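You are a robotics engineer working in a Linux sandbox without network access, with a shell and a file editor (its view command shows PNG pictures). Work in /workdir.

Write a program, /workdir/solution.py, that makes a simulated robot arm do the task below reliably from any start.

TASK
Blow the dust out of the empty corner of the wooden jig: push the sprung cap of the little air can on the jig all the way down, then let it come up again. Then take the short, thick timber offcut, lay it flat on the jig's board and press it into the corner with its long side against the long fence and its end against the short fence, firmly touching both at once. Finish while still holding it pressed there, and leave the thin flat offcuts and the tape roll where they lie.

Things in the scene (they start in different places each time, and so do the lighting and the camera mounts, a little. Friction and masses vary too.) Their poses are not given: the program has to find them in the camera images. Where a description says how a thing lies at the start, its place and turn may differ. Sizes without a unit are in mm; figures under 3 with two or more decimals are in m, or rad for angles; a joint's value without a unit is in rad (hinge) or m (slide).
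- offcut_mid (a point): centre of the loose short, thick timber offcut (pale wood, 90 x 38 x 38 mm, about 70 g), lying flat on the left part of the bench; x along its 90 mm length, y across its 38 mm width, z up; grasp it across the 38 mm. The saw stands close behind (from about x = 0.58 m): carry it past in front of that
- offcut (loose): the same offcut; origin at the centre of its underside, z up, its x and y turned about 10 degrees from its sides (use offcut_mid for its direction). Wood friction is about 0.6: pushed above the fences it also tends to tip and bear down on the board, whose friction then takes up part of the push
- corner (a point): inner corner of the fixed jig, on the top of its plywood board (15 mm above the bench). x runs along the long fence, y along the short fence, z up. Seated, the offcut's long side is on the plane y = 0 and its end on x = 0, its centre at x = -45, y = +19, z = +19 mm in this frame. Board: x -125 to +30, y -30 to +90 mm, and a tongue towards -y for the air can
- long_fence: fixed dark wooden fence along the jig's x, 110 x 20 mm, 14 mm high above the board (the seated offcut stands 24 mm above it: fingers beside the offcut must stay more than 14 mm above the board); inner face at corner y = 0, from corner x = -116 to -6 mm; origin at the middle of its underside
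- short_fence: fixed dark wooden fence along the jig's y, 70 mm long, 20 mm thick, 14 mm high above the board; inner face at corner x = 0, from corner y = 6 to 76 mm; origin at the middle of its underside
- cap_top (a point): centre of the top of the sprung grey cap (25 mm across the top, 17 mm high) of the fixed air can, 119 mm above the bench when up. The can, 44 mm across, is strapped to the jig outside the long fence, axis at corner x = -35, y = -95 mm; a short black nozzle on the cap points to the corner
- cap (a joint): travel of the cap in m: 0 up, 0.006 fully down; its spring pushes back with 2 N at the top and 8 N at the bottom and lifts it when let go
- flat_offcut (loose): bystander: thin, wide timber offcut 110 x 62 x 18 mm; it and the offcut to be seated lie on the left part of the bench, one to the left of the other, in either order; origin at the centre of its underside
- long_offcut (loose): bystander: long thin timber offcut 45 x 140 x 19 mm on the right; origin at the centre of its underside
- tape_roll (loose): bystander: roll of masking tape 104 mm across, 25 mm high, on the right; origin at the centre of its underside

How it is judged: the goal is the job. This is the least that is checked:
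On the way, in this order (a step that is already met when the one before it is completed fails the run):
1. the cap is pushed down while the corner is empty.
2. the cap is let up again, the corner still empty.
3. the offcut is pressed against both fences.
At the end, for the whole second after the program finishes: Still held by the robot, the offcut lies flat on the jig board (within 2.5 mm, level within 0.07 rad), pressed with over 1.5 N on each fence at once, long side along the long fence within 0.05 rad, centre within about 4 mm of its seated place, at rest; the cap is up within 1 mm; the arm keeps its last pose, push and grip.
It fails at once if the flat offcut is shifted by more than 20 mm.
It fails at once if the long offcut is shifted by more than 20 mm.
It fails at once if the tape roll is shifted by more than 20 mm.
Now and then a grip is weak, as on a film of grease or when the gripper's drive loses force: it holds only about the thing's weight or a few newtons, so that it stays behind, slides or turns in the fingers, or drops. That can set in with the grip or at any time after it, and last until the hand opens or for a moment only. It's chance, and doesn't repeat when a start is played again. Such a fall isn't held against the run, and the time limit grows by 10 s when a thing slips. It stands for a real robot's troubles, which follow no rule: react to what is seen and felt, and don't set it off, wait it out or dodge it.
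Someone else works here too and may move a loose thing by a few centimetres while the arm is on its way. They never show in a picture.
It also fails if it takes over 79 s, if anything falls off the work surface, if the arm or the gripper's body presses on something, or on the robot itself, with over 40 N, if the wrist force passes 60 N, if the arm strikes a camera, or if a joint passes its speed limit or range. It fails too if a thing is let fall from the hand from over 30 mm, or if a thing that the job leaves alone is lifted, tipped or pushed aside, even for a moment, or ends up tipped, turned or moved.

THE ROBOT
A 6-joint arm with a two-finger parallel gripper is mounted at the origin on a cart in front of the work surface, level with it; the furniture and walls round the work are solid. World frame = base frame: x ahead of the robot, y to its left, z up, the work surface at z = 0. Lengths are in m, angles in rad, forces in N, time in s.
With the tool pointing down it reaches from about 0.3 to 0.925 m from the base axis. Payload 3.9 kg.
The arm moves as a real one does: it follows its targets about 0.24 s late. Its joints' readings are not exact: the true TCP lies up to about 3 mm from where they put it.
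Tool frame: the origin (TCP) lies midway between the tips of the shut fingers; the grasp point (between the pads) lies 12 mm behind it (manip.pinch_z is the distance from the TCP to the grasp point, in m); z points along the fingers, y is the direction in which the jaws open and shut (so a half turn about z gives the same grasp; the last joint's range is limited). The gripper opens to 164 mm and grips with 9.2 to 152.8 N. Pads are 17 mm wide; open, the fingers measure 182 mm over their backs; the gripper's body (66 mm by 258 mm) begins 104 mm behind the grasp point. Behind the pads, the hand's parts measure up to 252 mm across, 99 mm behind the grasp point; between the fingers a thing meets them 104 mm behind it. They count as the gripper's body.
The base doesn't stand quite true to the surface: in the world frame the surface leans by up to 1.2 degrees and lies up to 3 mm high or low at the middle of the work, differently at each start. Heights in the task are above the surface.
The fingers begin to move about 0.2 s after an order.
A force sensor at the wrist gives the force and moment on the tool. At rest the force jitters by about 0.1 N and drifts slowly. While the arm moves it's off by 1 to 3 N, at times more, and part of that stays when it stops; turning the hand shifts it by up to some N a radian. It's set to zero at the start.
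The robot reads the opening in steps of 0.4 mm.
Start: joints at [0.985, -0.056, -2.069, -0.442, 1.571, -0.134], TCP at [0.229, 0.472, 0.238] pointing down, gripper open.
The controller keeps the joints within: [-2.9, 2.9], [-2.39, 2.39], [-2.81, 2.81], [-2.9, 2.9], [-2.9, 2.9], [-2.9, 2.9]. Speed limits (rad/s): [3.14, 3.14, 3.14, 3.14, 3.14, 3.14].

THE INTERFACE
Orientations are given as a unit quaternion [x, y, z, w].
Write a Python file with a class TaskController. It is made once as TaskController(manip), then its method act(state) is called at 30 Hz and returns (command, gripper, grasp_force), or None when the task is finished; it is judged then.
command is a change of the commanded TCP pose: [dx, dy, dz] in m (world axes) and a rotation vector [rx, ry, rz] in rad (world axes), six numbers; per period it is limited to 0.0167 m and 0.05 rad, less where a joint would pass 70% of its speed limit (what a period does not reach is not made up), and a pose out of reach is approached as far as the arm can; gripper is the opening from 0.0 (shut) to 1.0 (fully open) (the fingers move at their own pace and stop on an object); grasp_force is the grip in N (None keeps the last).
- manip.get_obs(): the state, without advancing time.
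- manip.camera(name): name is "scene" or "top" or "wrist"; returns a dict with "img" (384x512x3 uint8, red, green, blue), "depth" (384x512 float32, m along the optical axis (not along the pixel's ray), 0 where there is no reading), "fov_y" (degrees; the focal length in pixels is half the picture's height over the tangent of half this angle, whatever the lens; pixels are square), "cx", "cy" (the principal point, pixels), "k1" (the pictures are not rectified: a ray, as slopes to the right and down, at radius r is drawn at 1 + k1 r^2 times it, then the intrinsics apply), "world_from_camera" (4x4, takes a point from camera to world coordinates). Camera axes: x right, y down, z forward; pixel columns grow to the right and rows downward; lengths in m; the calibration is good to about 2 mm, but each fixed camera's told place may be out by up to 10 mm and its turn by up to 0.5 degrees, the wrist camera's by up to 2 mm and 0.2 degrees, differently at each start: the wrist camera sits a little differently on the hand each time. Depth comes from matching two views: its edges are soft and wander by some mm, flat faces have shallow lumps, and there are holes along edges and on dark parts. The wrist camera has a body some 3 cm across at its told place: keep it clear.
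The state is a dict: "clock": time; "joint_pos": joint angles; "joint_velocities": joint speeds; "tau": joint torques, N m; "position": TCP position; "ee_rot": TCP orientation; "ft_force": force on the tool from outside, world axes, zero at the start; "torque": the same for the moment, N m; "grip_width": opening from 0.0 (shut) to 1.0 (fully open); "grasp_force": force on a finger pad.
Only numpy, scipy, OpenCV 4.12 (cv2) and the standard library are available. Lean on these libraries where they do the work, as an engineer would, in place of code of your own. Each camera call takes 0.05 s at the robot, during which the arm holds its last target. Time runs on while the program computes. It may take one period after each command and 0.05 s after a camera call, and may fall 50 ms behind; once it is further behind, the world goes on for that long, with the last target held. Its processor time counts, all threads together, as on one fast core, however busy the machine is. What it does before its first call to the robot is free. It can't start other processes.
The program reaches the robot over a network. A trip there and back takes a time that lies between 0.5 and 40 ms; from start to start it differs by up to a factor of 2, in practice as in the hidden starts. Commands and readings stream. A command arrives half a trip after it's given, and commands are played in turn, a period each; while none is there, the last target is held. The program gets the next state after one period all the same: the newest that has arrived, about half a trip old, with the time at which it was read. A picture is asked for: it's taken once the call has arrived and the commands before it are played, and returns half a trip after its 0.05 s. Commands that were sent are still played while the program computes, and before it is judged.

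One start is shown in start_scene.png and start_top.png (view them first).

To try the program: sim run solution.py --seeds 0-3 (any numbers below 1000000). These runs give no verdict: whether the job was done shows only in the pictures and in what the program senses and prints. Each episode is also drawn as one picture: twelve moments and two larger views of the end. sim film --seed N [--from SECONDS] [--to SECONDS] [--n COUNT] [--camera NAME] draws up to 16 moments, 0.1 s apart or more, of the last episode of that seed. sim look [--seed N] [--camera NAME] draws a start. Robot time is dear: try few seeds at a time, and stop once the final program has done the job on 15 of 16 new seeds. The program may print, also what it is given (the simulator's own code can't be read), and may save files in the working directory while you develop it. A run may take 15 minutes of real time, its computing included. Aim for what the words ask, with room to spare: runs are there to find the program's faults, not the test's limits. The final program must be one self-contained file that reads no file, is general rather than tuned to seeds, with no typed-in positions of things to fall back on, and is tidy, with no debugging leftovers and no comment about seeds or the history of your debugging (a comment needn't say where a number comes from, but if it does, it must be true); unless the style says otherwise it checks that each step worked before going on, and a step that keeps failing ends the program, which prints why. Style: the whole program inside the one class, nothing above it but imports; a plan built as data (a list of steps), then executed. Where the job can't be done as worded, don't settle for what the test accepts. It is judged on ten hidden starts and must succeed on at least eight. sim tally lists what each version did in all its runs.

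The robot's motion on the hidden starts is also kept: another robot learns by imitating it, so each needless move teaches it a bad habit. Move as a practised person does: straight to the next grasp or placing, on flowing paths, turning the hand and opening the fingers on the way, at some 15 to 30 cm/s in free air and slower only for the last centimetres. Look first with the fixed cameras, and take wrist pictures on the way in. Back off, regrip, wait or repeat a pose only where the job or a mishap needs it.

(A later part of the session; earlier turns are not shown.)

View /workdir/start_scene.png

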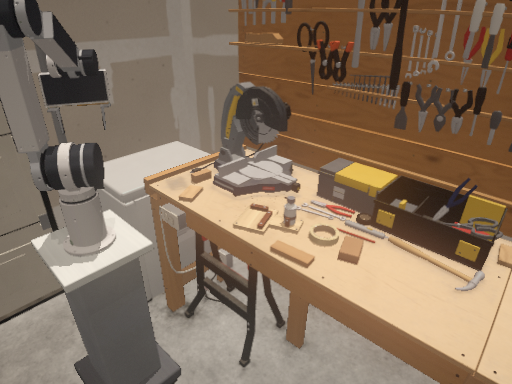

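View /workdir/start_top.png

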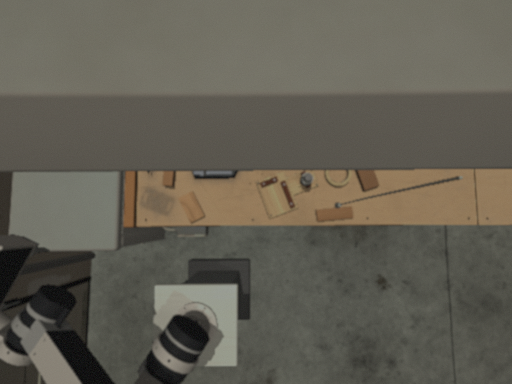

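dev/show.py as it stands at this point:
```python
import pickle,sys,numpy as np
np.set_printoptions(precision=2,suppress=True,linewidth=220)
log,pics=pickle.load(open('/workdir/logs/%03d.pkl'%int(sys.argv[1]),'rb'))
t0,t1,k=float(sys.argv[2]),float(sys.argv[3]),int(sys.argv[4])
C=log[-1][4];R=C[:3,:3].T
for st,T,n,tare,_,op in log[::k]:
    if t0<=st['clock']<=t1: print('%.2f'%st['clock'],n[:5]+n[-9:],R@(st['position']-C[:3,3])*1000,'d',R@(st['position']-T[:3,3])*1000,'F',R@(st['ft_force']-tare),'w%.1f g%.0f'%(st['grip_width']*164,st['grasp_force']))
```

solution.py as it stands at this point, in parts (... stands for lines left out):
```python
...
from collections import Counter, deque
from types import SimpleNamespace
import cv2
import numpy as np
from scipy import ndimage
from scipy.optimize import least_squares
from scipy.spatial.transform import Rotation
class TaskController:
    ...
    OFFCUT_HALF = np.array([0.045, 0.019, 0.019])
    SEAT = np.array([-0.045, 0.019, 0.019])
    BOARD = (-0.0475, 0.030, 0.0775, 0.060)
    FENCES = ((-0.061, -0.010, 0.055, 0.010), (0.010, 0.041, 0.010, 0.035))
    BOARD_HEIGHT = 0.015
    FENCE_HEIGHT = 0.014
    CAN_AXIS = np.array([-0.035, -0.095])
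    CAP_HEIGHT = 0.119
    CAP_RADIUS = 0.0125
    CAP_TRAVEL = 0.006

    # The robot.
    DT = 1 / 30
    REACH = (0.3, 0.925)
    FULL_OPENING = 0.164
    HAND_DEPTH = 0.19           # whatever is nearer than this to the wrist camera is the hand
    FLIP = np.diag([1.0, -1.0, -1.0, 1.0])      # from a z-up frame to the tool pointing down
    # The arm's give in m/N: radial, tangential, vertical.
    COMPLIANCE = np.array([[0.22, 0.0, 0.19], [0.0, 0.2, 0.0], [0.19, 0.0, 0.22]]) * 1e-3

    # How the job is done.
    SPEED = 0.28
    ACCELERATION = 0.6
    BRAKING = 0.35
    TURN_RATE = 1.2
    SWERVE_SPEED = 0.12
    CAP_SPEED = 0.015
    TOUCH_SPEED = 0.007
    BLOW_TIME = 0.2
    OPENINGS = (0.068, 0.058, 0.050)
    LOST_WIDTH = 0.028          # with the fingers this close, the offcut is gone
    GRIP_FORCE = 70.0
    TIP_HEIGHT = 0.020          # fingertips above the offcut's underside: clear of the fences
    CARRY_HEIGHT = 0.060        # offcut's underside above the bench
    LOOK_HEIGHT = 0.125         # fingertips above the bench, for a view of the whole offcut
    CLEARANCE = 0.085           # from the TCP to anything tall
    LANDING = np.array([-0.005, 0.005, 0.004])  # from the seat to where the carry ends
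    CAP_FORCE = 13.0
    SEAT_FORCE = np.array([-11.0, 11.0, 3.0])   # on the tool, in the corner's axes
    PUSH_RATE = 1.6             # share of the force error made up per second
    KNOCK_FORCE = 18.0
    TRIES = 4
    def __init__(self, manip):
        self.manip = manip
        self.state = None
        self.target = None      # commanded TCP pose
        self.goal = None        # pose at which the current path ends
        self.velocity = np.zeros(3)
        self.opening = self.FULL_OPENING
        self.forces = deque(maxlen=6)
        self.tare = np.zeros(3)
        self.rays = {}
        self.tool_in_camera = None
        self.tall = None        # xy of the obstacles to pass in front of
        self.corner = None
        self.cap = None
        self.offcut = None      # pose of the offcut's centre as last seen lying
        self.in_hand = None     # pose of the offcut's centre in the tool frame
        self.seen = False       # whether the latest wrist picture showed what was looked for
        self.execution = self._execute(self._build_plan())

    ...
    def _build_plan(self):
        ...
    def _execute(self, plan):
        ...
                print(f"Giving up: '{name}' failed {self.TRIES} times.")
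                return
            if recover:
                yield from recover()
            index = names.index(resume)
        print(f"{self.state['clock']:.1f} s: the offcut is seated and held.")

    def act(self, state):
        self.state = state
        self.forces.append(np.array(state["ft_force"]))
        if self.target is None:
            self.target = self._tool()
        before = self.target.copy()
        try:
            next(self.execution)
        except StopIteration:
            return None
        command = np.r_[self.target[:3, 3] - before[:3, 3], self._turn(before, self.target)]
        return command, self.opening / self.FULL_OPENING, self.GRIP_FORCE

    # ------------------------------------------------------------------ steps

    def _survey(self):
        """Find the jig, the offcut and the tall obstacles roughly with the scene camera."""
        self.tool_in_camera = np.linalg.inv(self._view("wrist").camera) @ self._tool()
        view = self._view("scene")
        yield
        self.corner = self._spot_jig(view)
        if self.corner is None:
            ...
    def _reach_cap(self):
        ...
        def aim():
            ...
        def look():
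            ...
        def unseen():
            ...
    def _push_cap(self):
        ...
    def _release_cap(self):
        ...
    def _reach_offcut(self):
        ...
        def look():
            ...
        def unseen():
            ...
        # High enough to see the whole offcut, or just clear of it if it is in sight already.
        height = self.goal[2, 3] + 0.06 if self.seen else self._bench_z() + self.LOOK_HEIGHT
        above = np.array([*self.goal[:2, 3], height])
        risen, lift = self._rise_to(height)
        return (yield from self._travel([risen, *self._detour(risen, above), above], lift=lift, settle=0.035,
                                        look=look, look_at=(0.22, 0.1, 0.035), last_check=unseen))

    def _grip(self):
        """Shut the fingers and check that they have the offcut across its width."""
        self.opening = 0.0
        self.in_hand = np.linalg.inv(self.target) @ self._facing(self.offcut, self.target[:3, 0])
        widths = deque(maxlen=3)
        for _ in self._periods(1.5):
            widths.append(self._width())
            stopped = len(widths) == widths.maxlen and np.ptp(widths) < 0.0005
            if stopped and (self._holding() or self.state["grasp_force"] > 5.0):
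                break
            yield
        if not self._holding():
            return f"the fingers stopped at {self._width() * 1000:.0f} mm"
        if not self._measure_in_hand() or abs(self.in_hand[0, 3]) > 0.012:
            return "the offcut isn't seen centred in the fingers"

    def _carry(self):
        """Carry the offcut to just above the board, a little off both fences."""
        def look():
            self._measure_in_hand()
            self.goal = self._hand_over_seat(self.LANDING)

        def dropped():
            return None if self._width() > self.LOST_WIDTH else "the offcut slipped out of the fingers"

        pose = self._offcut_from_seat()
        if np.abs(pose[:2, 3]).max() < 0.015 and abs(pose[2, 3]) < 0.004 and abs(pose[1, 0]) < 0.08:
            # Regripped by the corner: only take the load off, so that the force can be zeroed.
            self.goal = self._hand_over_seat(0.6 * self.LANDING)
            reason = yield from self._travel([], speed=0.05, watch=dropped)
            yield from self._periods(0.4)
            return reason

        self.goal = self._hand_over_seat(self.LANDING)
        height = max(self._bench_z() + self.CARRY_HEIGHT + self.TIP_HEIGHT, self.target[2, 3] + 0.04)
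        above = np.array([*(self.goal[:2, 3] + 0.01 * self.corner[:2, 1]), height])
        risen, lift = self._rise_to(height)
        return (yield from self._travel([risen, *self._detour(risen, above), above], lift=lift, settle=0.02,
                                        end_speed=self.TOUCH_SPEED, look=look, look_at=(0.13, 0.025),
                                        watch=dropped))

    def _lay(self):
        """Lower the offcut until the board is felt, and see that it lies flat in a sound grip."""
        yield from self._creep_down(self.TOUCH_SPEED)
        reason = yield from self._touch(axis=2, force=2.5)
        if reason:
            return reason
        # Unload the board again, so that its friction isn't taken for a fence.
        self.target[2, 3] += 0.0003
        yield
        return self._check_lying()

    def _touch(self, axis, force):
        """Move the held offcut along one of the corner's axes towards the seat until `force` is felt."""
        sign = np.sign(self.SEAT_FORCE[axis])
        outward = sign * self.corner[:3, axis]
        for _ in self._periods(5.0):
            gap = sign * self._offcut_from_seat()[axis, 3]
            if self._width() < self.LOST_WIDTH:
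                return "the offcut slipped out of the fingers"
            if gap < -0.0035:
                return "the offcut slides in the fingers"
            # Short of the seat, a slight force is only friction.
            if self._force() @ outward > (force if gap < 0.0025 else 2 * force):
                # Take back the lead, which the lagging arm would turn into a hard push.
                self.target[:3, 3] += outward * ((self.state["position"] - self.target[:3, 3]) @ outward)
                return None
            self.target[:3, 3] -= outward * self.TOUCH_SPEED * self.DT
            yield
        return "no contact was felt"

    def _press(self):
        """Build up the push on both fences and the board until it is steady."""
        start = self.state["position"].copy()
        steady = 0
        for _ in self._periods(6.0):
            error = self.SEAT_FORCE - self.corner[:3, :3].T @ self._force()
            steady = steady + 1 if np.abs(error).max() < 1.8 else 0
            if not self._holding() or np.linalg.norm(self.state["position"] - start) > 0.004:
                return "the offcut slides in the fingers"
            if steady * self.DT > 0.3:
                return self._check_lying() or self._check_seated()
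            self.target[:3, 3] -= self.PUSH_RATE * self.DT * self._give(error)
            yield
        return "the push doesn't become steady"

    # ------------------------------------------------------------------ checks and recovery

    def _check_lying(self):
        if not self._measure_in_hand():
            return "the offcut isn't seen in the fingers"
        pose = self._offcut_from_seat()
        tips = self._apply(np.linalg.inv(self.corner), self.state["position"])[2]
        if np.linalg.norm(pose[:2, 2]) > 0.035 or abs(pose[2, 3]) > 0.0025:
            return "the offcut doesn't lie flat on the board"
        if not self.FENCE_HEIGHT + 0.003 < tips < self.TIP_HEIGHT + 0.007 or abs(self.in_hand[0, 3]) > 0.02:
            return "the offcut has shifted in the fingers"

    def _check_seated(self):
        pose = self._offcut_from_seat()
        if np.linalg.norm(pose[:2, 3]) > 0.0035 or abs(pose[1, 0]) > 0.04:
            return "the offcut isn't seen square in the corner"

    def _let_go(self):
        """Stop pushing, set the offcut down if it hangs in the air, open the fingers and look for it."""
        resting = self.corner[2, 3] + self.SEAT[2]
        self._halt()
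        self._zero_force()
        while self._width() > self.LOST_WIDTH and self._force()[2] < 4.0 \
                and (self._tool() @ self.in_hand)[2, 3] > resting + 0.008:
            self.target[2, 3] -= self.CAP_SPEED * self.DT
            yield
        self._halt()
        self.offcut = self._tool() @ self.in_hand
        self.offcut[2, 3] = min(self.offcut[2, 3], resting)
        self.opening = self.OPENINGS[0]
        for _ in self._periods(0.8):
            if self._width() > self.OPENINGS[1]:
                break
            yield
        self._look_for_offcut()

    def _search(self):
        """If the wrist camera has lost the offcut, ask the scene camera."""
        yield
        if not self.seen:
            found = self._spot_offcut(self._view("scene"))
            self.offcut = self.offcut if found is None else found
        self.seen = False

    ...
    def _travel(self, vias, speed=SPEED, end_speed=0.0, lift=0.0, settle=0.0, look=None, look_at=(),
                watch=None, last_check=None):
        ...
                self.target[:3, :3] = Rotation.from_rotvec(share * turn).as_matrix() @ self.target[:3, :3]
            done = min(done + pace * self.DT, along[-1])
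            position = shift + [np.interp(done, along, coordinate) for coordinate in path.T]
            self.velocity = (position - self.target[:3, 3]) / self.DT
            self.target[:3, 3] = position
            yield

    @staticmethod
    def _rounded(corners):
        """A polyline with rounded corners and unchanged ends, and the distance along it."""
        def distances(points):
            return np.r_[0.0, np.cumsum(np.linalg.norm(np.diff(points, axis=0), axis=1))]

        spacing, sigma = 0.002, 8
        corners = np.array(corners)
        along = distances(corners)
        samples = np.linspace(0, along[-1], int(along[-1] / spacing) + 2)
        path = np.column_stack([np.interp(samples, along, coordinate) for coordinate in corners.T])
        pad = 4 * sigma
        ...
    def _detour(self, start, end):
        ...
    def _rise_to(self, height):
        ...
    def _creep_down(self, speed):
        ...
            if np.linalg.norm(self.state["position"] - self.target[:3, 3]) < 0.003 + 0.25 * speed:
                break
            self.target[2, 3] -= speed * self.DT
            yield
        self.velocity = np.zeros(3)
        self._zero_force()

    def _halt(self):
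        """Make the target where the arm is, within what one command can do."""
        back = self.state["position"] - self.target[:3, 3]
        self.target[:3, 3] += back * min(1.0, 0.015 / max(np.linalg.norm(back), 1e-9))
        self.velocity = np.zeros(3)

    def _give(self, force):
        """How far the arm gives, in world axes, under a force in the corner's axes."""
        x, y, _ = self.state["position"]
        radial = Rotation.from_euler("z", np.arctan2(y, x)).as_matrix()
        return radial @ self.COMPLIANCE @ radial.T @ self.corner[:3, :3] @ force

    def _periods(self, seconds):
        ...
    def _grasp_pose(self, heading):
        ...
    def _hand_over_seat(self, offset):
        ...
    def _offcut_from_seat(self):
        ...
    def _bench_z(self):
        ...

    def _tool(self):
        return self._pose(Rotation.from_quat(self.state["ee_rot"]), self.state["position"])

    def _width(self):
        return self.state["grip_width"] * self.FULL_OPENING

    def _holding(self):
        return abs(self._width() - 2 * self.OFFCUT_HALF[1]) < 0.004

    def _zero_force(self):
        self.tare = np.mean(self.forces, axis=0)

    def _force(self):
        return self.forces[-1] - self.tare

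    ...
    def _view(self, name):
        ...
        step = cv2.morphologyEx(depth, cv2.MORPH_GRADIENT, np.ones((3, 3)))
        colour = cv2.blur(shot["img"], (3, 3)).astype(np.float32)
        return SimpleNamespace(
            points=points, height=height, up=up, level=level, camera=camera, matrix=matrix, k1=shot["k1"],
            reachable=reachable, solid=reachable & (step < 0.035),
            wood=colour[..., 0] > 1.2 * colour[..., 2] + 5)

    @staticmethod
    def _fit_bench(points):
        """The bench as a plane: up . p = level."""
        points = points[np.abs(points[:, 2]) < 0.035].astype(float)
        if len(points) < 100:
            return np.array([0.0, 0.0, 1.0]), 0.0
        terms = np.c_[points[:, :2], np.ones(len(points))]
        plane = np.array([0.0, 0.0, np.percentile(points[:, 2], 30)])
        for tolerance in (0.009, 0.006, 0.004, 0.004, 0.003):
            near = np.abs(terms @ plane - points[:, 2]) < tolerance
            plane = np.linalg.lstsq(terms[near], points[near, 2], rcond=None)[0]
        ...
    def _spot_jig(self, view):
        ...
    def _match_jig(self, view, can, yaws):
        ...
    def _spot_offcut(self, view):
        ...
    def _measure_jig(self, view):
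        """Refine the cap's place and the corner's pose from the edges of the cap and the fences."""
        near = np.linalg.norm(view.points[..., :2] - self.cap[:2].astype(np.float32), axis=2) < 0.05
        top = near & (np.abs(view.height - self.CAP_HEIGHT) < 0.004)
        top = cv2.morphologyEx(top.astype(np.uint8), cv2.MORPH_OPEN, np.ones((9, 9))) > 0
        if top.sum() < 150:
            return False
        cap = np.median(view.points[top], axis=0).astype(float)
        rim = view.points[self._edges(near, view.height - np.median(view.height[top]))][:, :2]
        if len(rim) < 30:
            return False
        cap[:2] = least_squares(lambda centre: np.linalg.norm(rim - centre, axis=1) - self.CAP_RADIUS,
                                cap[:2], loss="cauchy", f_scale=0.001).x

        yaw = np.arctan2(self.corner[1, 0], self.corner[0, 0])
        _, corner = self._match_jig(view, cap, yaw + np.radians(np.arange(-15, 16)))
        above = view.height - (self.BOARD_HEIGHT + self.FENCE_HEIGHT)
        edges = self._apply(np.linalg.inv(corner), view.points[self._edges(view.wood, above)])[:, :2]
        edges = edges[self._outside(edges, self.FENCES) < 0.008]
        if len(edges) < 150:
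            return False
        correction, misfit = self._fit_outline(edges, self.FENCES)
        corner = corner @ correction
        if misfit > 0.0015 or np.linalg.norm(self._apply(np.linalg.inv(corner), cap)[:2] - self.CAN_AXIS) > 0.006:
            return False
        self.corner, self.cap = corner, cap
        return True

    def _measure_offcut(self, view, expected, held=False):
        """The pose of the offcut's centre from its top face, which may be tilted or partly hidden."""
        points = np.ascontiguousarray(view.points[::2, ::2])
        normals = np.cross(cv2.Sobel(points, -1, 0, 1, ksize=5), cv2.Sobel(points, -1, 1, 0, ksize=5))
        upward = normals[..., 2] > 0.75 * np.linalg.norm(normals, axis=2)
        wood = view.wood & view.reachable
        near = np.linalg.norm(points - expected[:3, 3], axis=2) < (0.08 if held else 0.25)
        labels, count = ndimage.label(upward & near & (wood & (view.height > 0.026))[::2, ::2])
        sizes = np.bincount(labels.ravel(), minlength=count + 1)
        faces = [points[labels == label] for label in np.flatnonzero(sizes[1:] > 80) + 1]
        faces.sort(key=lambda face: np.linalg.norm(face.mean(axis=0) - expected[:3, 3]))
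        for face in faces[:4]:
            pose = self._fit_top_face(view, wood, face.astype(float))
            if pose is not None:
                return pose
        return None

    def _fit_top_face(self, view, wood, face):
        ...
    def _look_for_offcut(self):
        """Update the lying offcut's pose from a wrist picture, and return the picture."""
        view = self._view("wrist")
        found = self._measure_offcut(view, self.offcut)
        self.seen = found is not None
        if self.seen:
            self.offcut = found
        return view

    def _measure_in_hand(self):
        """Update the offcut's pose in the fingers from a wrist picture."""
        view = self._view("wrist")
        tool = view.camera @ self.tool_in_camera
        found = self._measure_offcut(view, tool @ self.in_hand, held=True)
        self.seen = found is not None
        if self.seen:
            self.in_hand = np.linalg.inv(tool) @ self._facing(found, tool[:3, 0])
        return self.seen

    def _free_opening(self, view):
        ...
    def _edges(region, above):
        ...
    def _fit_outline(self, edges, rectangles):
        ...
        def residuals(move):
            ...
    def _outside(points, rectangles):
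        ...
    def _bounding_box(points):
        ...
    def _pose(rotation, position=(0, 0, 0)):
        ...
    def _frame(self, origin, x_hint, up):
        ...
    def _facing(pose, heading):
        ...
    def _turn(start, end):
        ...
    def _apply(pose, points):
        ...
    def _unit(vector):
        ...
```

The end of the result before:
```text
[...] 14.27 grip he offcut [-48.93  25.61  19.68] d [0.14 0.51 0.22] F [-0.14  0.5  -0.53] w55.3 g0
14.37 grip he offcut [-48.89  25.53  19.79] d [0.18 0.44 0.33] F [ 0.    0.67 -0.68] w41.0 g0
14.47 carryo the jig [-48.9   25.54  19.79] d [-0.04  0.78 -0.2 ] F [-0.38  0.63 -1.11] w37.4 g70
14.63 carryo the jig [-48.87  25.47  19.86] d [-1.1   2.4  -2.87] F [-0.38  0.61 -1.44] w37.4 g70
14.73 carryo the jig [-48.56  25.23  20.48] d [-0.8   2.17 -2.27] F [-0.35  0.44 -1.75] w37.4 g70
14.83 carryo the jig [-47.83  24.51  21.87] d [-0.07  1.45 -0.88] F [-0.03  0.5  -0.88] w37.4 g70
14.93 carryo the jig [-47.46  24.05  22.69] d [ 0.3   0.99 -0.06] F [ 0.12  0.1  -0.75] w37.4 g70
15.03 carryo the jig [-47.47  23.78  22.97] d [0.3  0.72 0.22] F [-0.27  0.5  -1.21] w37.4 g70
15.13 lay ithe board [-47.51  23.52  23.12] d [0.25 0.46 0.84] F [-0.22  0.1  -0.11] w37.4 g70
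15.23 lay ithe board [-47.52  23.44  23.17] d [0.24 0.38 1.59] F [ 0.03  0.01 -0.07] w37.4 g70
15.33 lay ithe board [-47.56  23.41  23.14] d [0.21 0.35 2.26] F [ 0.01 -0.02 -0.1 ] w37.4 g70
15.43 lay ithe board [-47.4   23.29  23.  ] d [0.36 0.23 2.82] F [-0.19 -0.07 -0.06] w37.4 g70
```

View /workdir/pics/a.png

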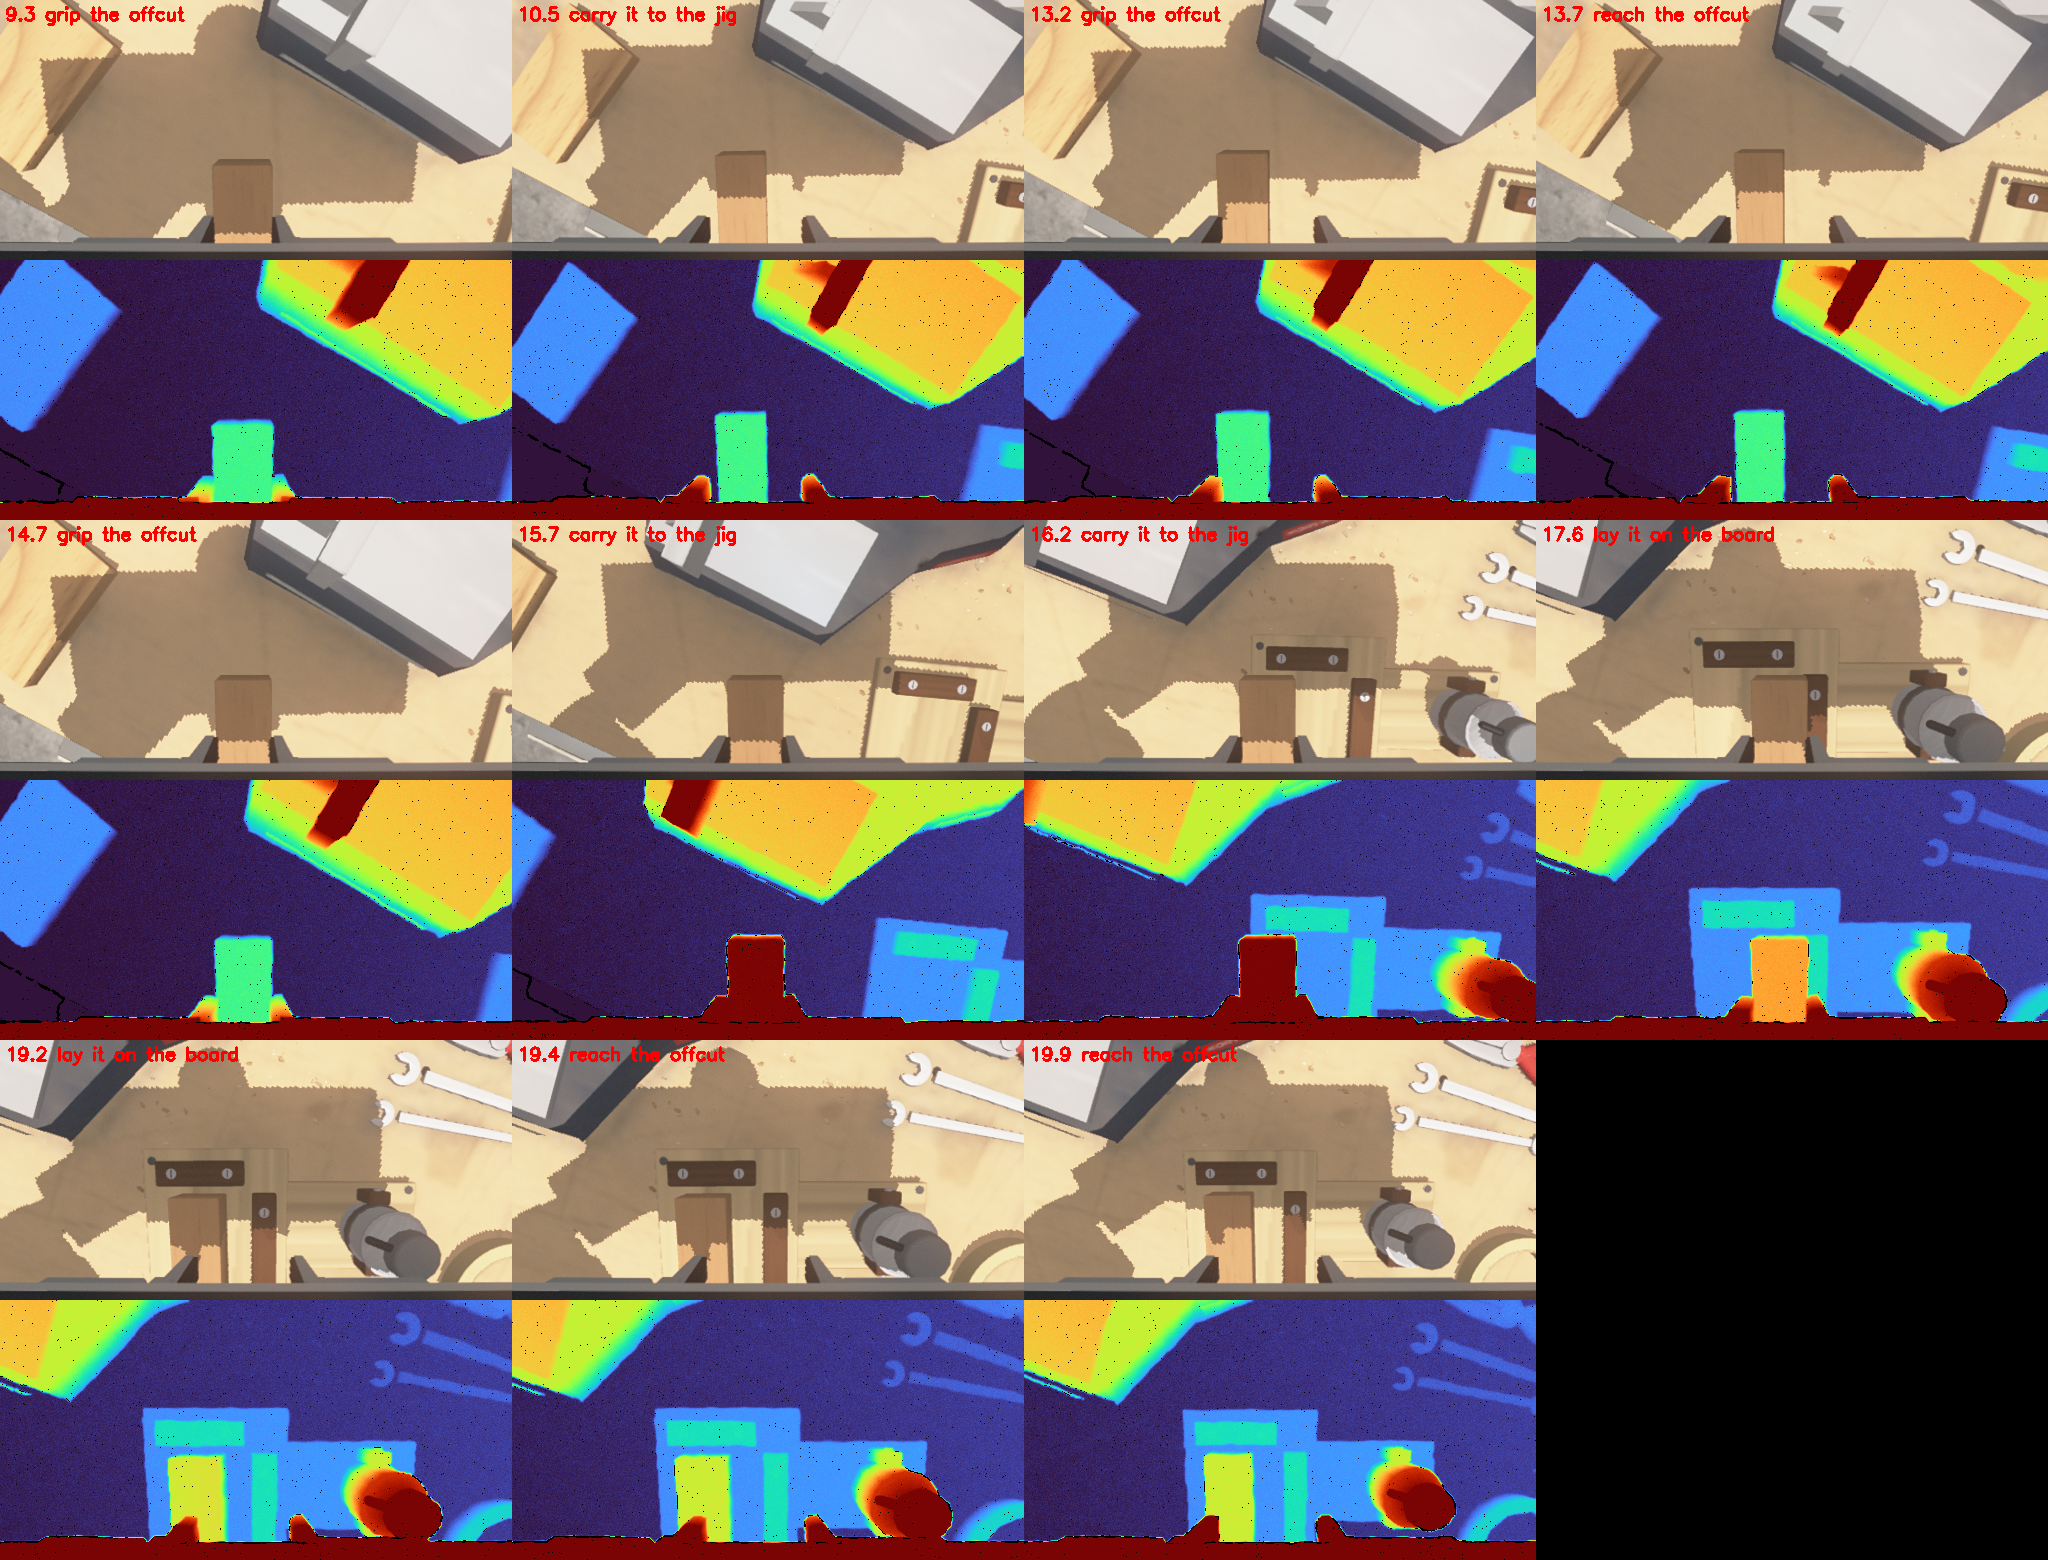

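```bash
cd /workdir; python3 - <<'E'
s=open('solution.py').read()
def rep(a,b):
    global s
    assert s.count(a)==1,a
    s=s.replace(a,b)
a=s.index("    def act(self, state):")
b=s.index("    # ------------------------------------------------------------------ steps")
s=s[:a]+'''    def act(self, state):
        self.state = state
        self.recent.append(state)
        if self.target is None:
            self.target, self.sent = self._tool(), self._tool()
        try:
            next(self.execution)
        except StopIteration:
            return None
        # What doesn't fit into one period's command is sent in the following ones.
        move = self._clamp(self.target[:3, 3] - self.sent[:3, 3], self.MAX_MOVE)
        turn = self._clamp(self._turn(self.sent, self.target), self.MAX_TURN)
        self.sent[:3, 3] += move
        self.sent[:3, :3] = Rotation.from_rotvec(turn).as_matrix() @ self.sent[:3, :3]
        return np.r_[move, turn], self.opening / self.FULL_OPENING, self.GRIP_FORCE

'''+s[b:]
rep("        self.target = None      # commanded TCP pose\n","        self.recent = deque(maxlen=6)   # the latest states\n        self.target = None      # TCP pose to command\n        self.sent = None        # TCP pose commanded so far\n")
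rep("        self.forces = deque(maxlen=6)\n","")
rep("    REACH = (0.3","    MAX_MOVE = 0.014            # per period, inside the controller's limits\n    MAX_TURN = 0.04\n    REACH = (0.3")
rep("TURN_RATE = 1.2","TURN_RATE = 1.1")
rep("np.mean(self.forces, axis=0)",'np.mean([state["ft_force"] for state in self.recent], axis=0)')
rep("self.forces[-1] - self.tare",'self.state["ft_force"] - self.tare')
a=s.index("    def _halt(self):");b=s.index("    def _give(")
s=s[:a]+'''    def _halt(self):
        """Stop where the arm's momentum takes it; in contact, this takes the load off."""
        earlier = self.recent[-min(3, len(self.recent))]
        elapsed = max(self.state["clock"] - earlier["clock"], self.DT)
        self.target[:3, 3] = self.state["position"] + 0.15 * (self.state["position"] - earlier["position"]) / elapsed
        self.velocity = np.zeros(3)

'''+s[b:]
a=s.index("    def _let_go(self):");b=s.index("    def _search(")
s=s[:a]+'''    def _let_go(self):
        """Stop pushing, set the offcut down if it hangs in the air, open the fingers and look for it."""
        self._halt()
        moved = np.linalg.norm((self.target @ self.in_hand - self.offcut)[:2, 3]) > 0.03
        resting = self.corner[2, 3] + self.SEAT[2] if moved else self.offcut[2, 3]
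        while self._width() > self.LOST_WIDTH and (self.target @ self.in_hand)[2, 3] > resting + 0.003:
            if self._force()[2] > 6.0:
                self._halt()
                break
            self.target[2, 3] -= self.CAP_SPEED * self.DT
            yield
        self.offcut = self.target @ self.in_hand
        self.offcut[2, 3] = resting
        self.opening = self.OPENINGS[0]
        for _ in self._periods(0.8):
            if self._width() > self.OPENINGS[1]:
                break
            yield
        self._look_for_offcut()

'''+s[b:]
a=s.index("    def _grip(self):");b=s.index("    def _carry(")
s=s[:a]+'''    def _grip(self):
        """Shut the fingers and check that they have the offcut firmly across its width."""
        self.opening = 0.0
        self.in_hand = np.linalg.inv(self.target) @ self._facing(self.offcut, self.target[:3, 0])
        for _ in self._periods(1.0):
            if self._width() < self.LOST_WIDTH or (self._firm() and self._across()):
                break
            yield
        if not self._across():
            return f"the fingers are {self._width() * 1000:.0f} mm apart"
        if not self._firm():
            return "the grip is weak"
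        if not self._measure_in_hand(self._view("wrist")):
            return "the offcut isn't seen in the fingers"
        return self._check_in_hand()

'''+s[b:]
rep('''            self._measure_in_hand()
''','''            self._measure_in_hand(self._view("wrist"))
''')
rep('''        def dropped():
            return None if self._width() > self.LOST_WIDTH else "the offcut slipped out of the fingers"

''','''        def dropped():
            if self._width() < self.LOST_WIDTH:
                return "the offcut slipped out of the fingers"
            if not self._firm() and np.linalg.norm(self.state["position"] - start) < 0.01:
                return "the grip is too weak to lift"

        start = self.state["position"].copy()
''')
rep('''        return self._check_lying()

    def _touch''','''        return self._check_lying()

    def _touch''')
rep('''            if self._width() < self.LOST_WIDTH:
                return "the offcut slipped out of the fingers"
            if gap < -0.0035:
''','''            if self._grip_failed():
                return "the grip has given way"
            if gap < -0.0045:
''')
rep('''np.abs(error).max() < 1.8 else 0
            if not self._holding() or np.linalg''','''np.abs(error).max() < 1.8 and self._firm() else 0
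            if self._grip_failed():
                return "the grip has given way"
            if np.linalg''')
a=s.index("    def _check_lying(self):");b=s.index("    def _check_seated(")
s=s[:a]+'''    def _check_in_hand(self):
        tips = self.OFFCUT_HALF[2] + self.in_hand[2, 3]
        if not self.FENCE_HEIGHT + 0.003 < tips < self.TIP_HEIGHT + 0.008 or abs(self.in_hand[0, 3]) > 0.015:
            return "the offcut sits badly in the fingers"

    def _check_lying(self):
        """Measure the offcut and the fences in one picture; is it flat on the board and well held?"""
        view = self._view("wrist")
        if not self._measure_in_hand(view):
            return "the offcut isn't seen in the fingers"
        corner = self._fit_fences(view, self.corner)
        if corner is not None:
            self.corner[:2, 3] = corner[:2, 3]
        pose = self._offcut_from_seat()
        if np.linalg.norm(pose[:2, 2]) > 0.04 or abs(pose[2, 3]) > 0.0025:
            return "the offcut doesn't lie flat on the board"
        return self._check_in_hand()

'''+s[b:]
rep('''    def _holding(self):
        return abs(self._width() - 2 * self.OFFCUT_HALF[1]) < 0.004
''','''    def _across(self):
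        return abs(self._width() - 2 * self.OFFCUT_HALF[1]) < 0.003

    def _firm(self):
        return self.state["grasp_force"] > self.GRIP_FORCE / 2

    def _grip_failed(self):
        weak = all(state["grasp_force"] < self.GRIP_FORCE / 2 for state in self.recent)
        return weak or self._width() < self.LOST_WIDTH
''')
a=s.index("        above = view.height - (self.BOARD_HEIGHT + self.FENCE_HEIGHT)");b=s.index("    def _measure_offcut(")
s=s[:a]+'''        corner = self._fit_fences(view, corner)
        if corner is None or np.linalg.norm(self._apply(np.linalg.inv(corner), cap)[:2] - self.CAN_AXIS) > 0.006:
            return False
        self.corner, self.cap = corner, cap
        return True

    def _fit_fences(self, view, corner):
        """The corner's pose, moved so that the fences' outline lies on the edges seen, or None."""
        above = view.points @ corner[:3, 2] - corner[:3, 3] @ corner[:3, 2] - self.FENCE_HEIGHT
        above[np.isnan(view.height)] = np.nan
        edges = self._apply(np.linalg.inv(corner), view.points[self._edges(view.wood, above)])[:, :2]
        edges = edges[self._outside(edges, self.FENCES) < 0.008]
        if len(edges) < 150:
            return None
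        correction, misfit = self._fit_outline(edges, self.FENCES)
        return corner @ correction if misfit < 0.0015 else None

'''+s[b:]
rep('''    def _measure_in_hand(self):
        """Update the offcut's pose in the fingers from a wrist picture."""
        view = self._view("wrist")
''','''    def _measure_in_hand(self, view):
        """Update the offcut's pose in the fingers; False if the picture doesn't show it."""
''')
rep('''        self.seen = found is not None
        if self.seen:
            self.in_hand = np.linalg.inv(tool) @ self._facing(found, tool[:3, 0])
        return self.seen
''','''        if found is not None:
            self.in_hand = np.linalg.inv(tool) @ self._facing(found, tool[:3, 0])
        return found is not None
''')
rep('''    @staticmethod
    def _unit(vector):''','''    @staticmethod
    def _clamp(vector, length):
        return vector * length / max(np.linalg.norm(vector), length)

    @staticmethod
    def _unit(vector):''')
open('solution.py','w').write(s)
w=open('dev/wrap.txt').read().replace("def _measure_in_hand(s):","def _measure_in_hand(s,v):").replace("super()._measure_in_hand()","super()._measure_in_hand(v)")
open('dev/wrap.txt','w').write(w)
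E
cat > dev/t2.py <<'E'
import sys,pickle,time,numpy as np
sys.path.insert(0,'/workdir')
from solution import *
np.set_printoptions(precision=1,suppress=True,linewidth=220)
class M:
    def camera(s,n): return s.c
m=M()
for n in range(16):
    log,pics=pickle.load(open('/workdir/logs/%03d.pkl'%n,'rb'))
    c=TaskController(m);C=log[-1][4];out=[]
    m.c=pics[1][2];v=c._view('scene');c.corner=c._spot_jig(v);c.cap=c._apply(c.corner,[*c.CAN_AXIS,.104])
    out.append(round(float(c._match_jig(v,c.cap,np.radians(np.arange(-180,180,4)))[0]),2));out.append((c.corner-C)[:2,3]*1000);out.append(round(float(np.degrees(c._turn(C,c.corner)[2]))))
    for p in pics[-2:]:
        m.c=p[2];v=c._view('wrist');K=c._fit_fences(v,C);o=c._measure_offcut(v,C@c._pose(Rotation.identity(),c.SEAT),True)
        if K is None: out.append(None);continue
        D=np.linalg.inv(C)@K;out+=[D[:2,3]*1000,round(float(D[1,0]),3)]
    K2=C.copy();K2[:2,3]=K[:2,3]
    print(n,*out,'old',(c._apply(np.linalg.inv(C),o[:3,3])-c.SEAT)*1000,'new',(c._apply(np.linalg.inv(K2),o[:3,3])-c.SEAT)*1000)
E
python3 dev/t2.py
```

```text
0 0.37 [-4.1 -5. ] 1 [-0.   0.8] -0.004 [0.2 0.7] -0.002 old [ 0.7  0.9 -0.6] new [ 0.5  0.2 -0.6]
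1 0.37 [-14.8   7.2] 3 [0.6 0. ] 0.002 [ 0.4 -0. ] -0.002 old [0.8 0.4 1.2] new [0.4 0.4 1.2]
2 0.34 [-7.5  6.9] 3 [0.1 0.2] -0.002 [0.4 0.1] 0.005 old [0.7 0.  0.5] new [ 0.2 -0.1  0.5]
3 0.33 [-0.5  2.1] 3 [1.  0.7] 0.001 [1.  1.2] 0.0 old [1.4 0.6 0.3] new [ 0.4 -0.6  0.3]
4 0.41 [-7.6 13.9] 2 [-0.6  0.8] 0.003 [-0.9  1.1] -0.0 old [-0.3  1.1  0.1] new [ 0.6 -0.   0.2]
5 0.45 [-9.7  2. ] 5 [-0.1 -0.5] -0.002 [ 0.  -0.6] 0.005 old [ 0.5 -0.6  0.6] new [0.5 0.  0.6]
6 0.38 [-3.1 11.5] 2 [0.  0.6] 0.0 [-0.   0.6] -0.001 old [0.6 0.3 0.1] new [ 0.6 -0.3  0.1]
7 0.4 [-9.6  4.1] 2 [0.8 0.9] 0.0 [1.2 0.8] 0.003 old [1.4 0.9 0.2] new [0.1 0.1 0.2]
8 0.37 [-1.   0.6] 5 [0.1 0.7] -0.0 [-0.1  0.9] 0.003 old [0.4 0.7 0.8] new [ 0.5 -0.2  0.8]
9 0.41 [2.8 4. ] 1 [0.7 1. ] -0.002 [0.8 0.9] -0.0 old [1.3 1.1 0.8] new [0.5 0.2 0.8]
10 0.39 [-7.8  8.1] 1 [-0.4  0.4] 0.005 [-0.6  0.5] 0.002 old [0.1 0.3 0.7] new [ 0.7 -0.2  0.7]
11 0.4 [-4.7  0.2] 4 [ 0.4 -0.1] 0.003 [ 0.4 -0.2] -0.001 old [ 0.9 -0.4 -0.1] new [ 0.5 -0.2 -0.1]
12 0.38 [-5.1  3. ] 1 [-1.   0.1] -0.001 [-1.1 -0. ] -0.003 old [-0.8  0.3 -0. ] new [0.3 0.3 0. ]
13 0.39 [-9.8  1.7] 1 [-0.8  1.6] 0.0 [-0.8  1.9] -0.002 old [-0.2  1.7  0.6] new [ 0.6 -0.1  0.6]
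14 0.41 [ 2.  -4.1] 0 [1.5 1. ] 0.003 [1.5 0.9] -0.002 old [2.5 0.6 0.2] new [ 1.  -0.3  0.2]
15 0.41 [-2.   4.1] 2 [-0.1  1.2] -0.005 [0.1 1.2] -0.002 old [ 0.6  1.5 -0.3] new [ 0.6  0.3 -0.3]
```

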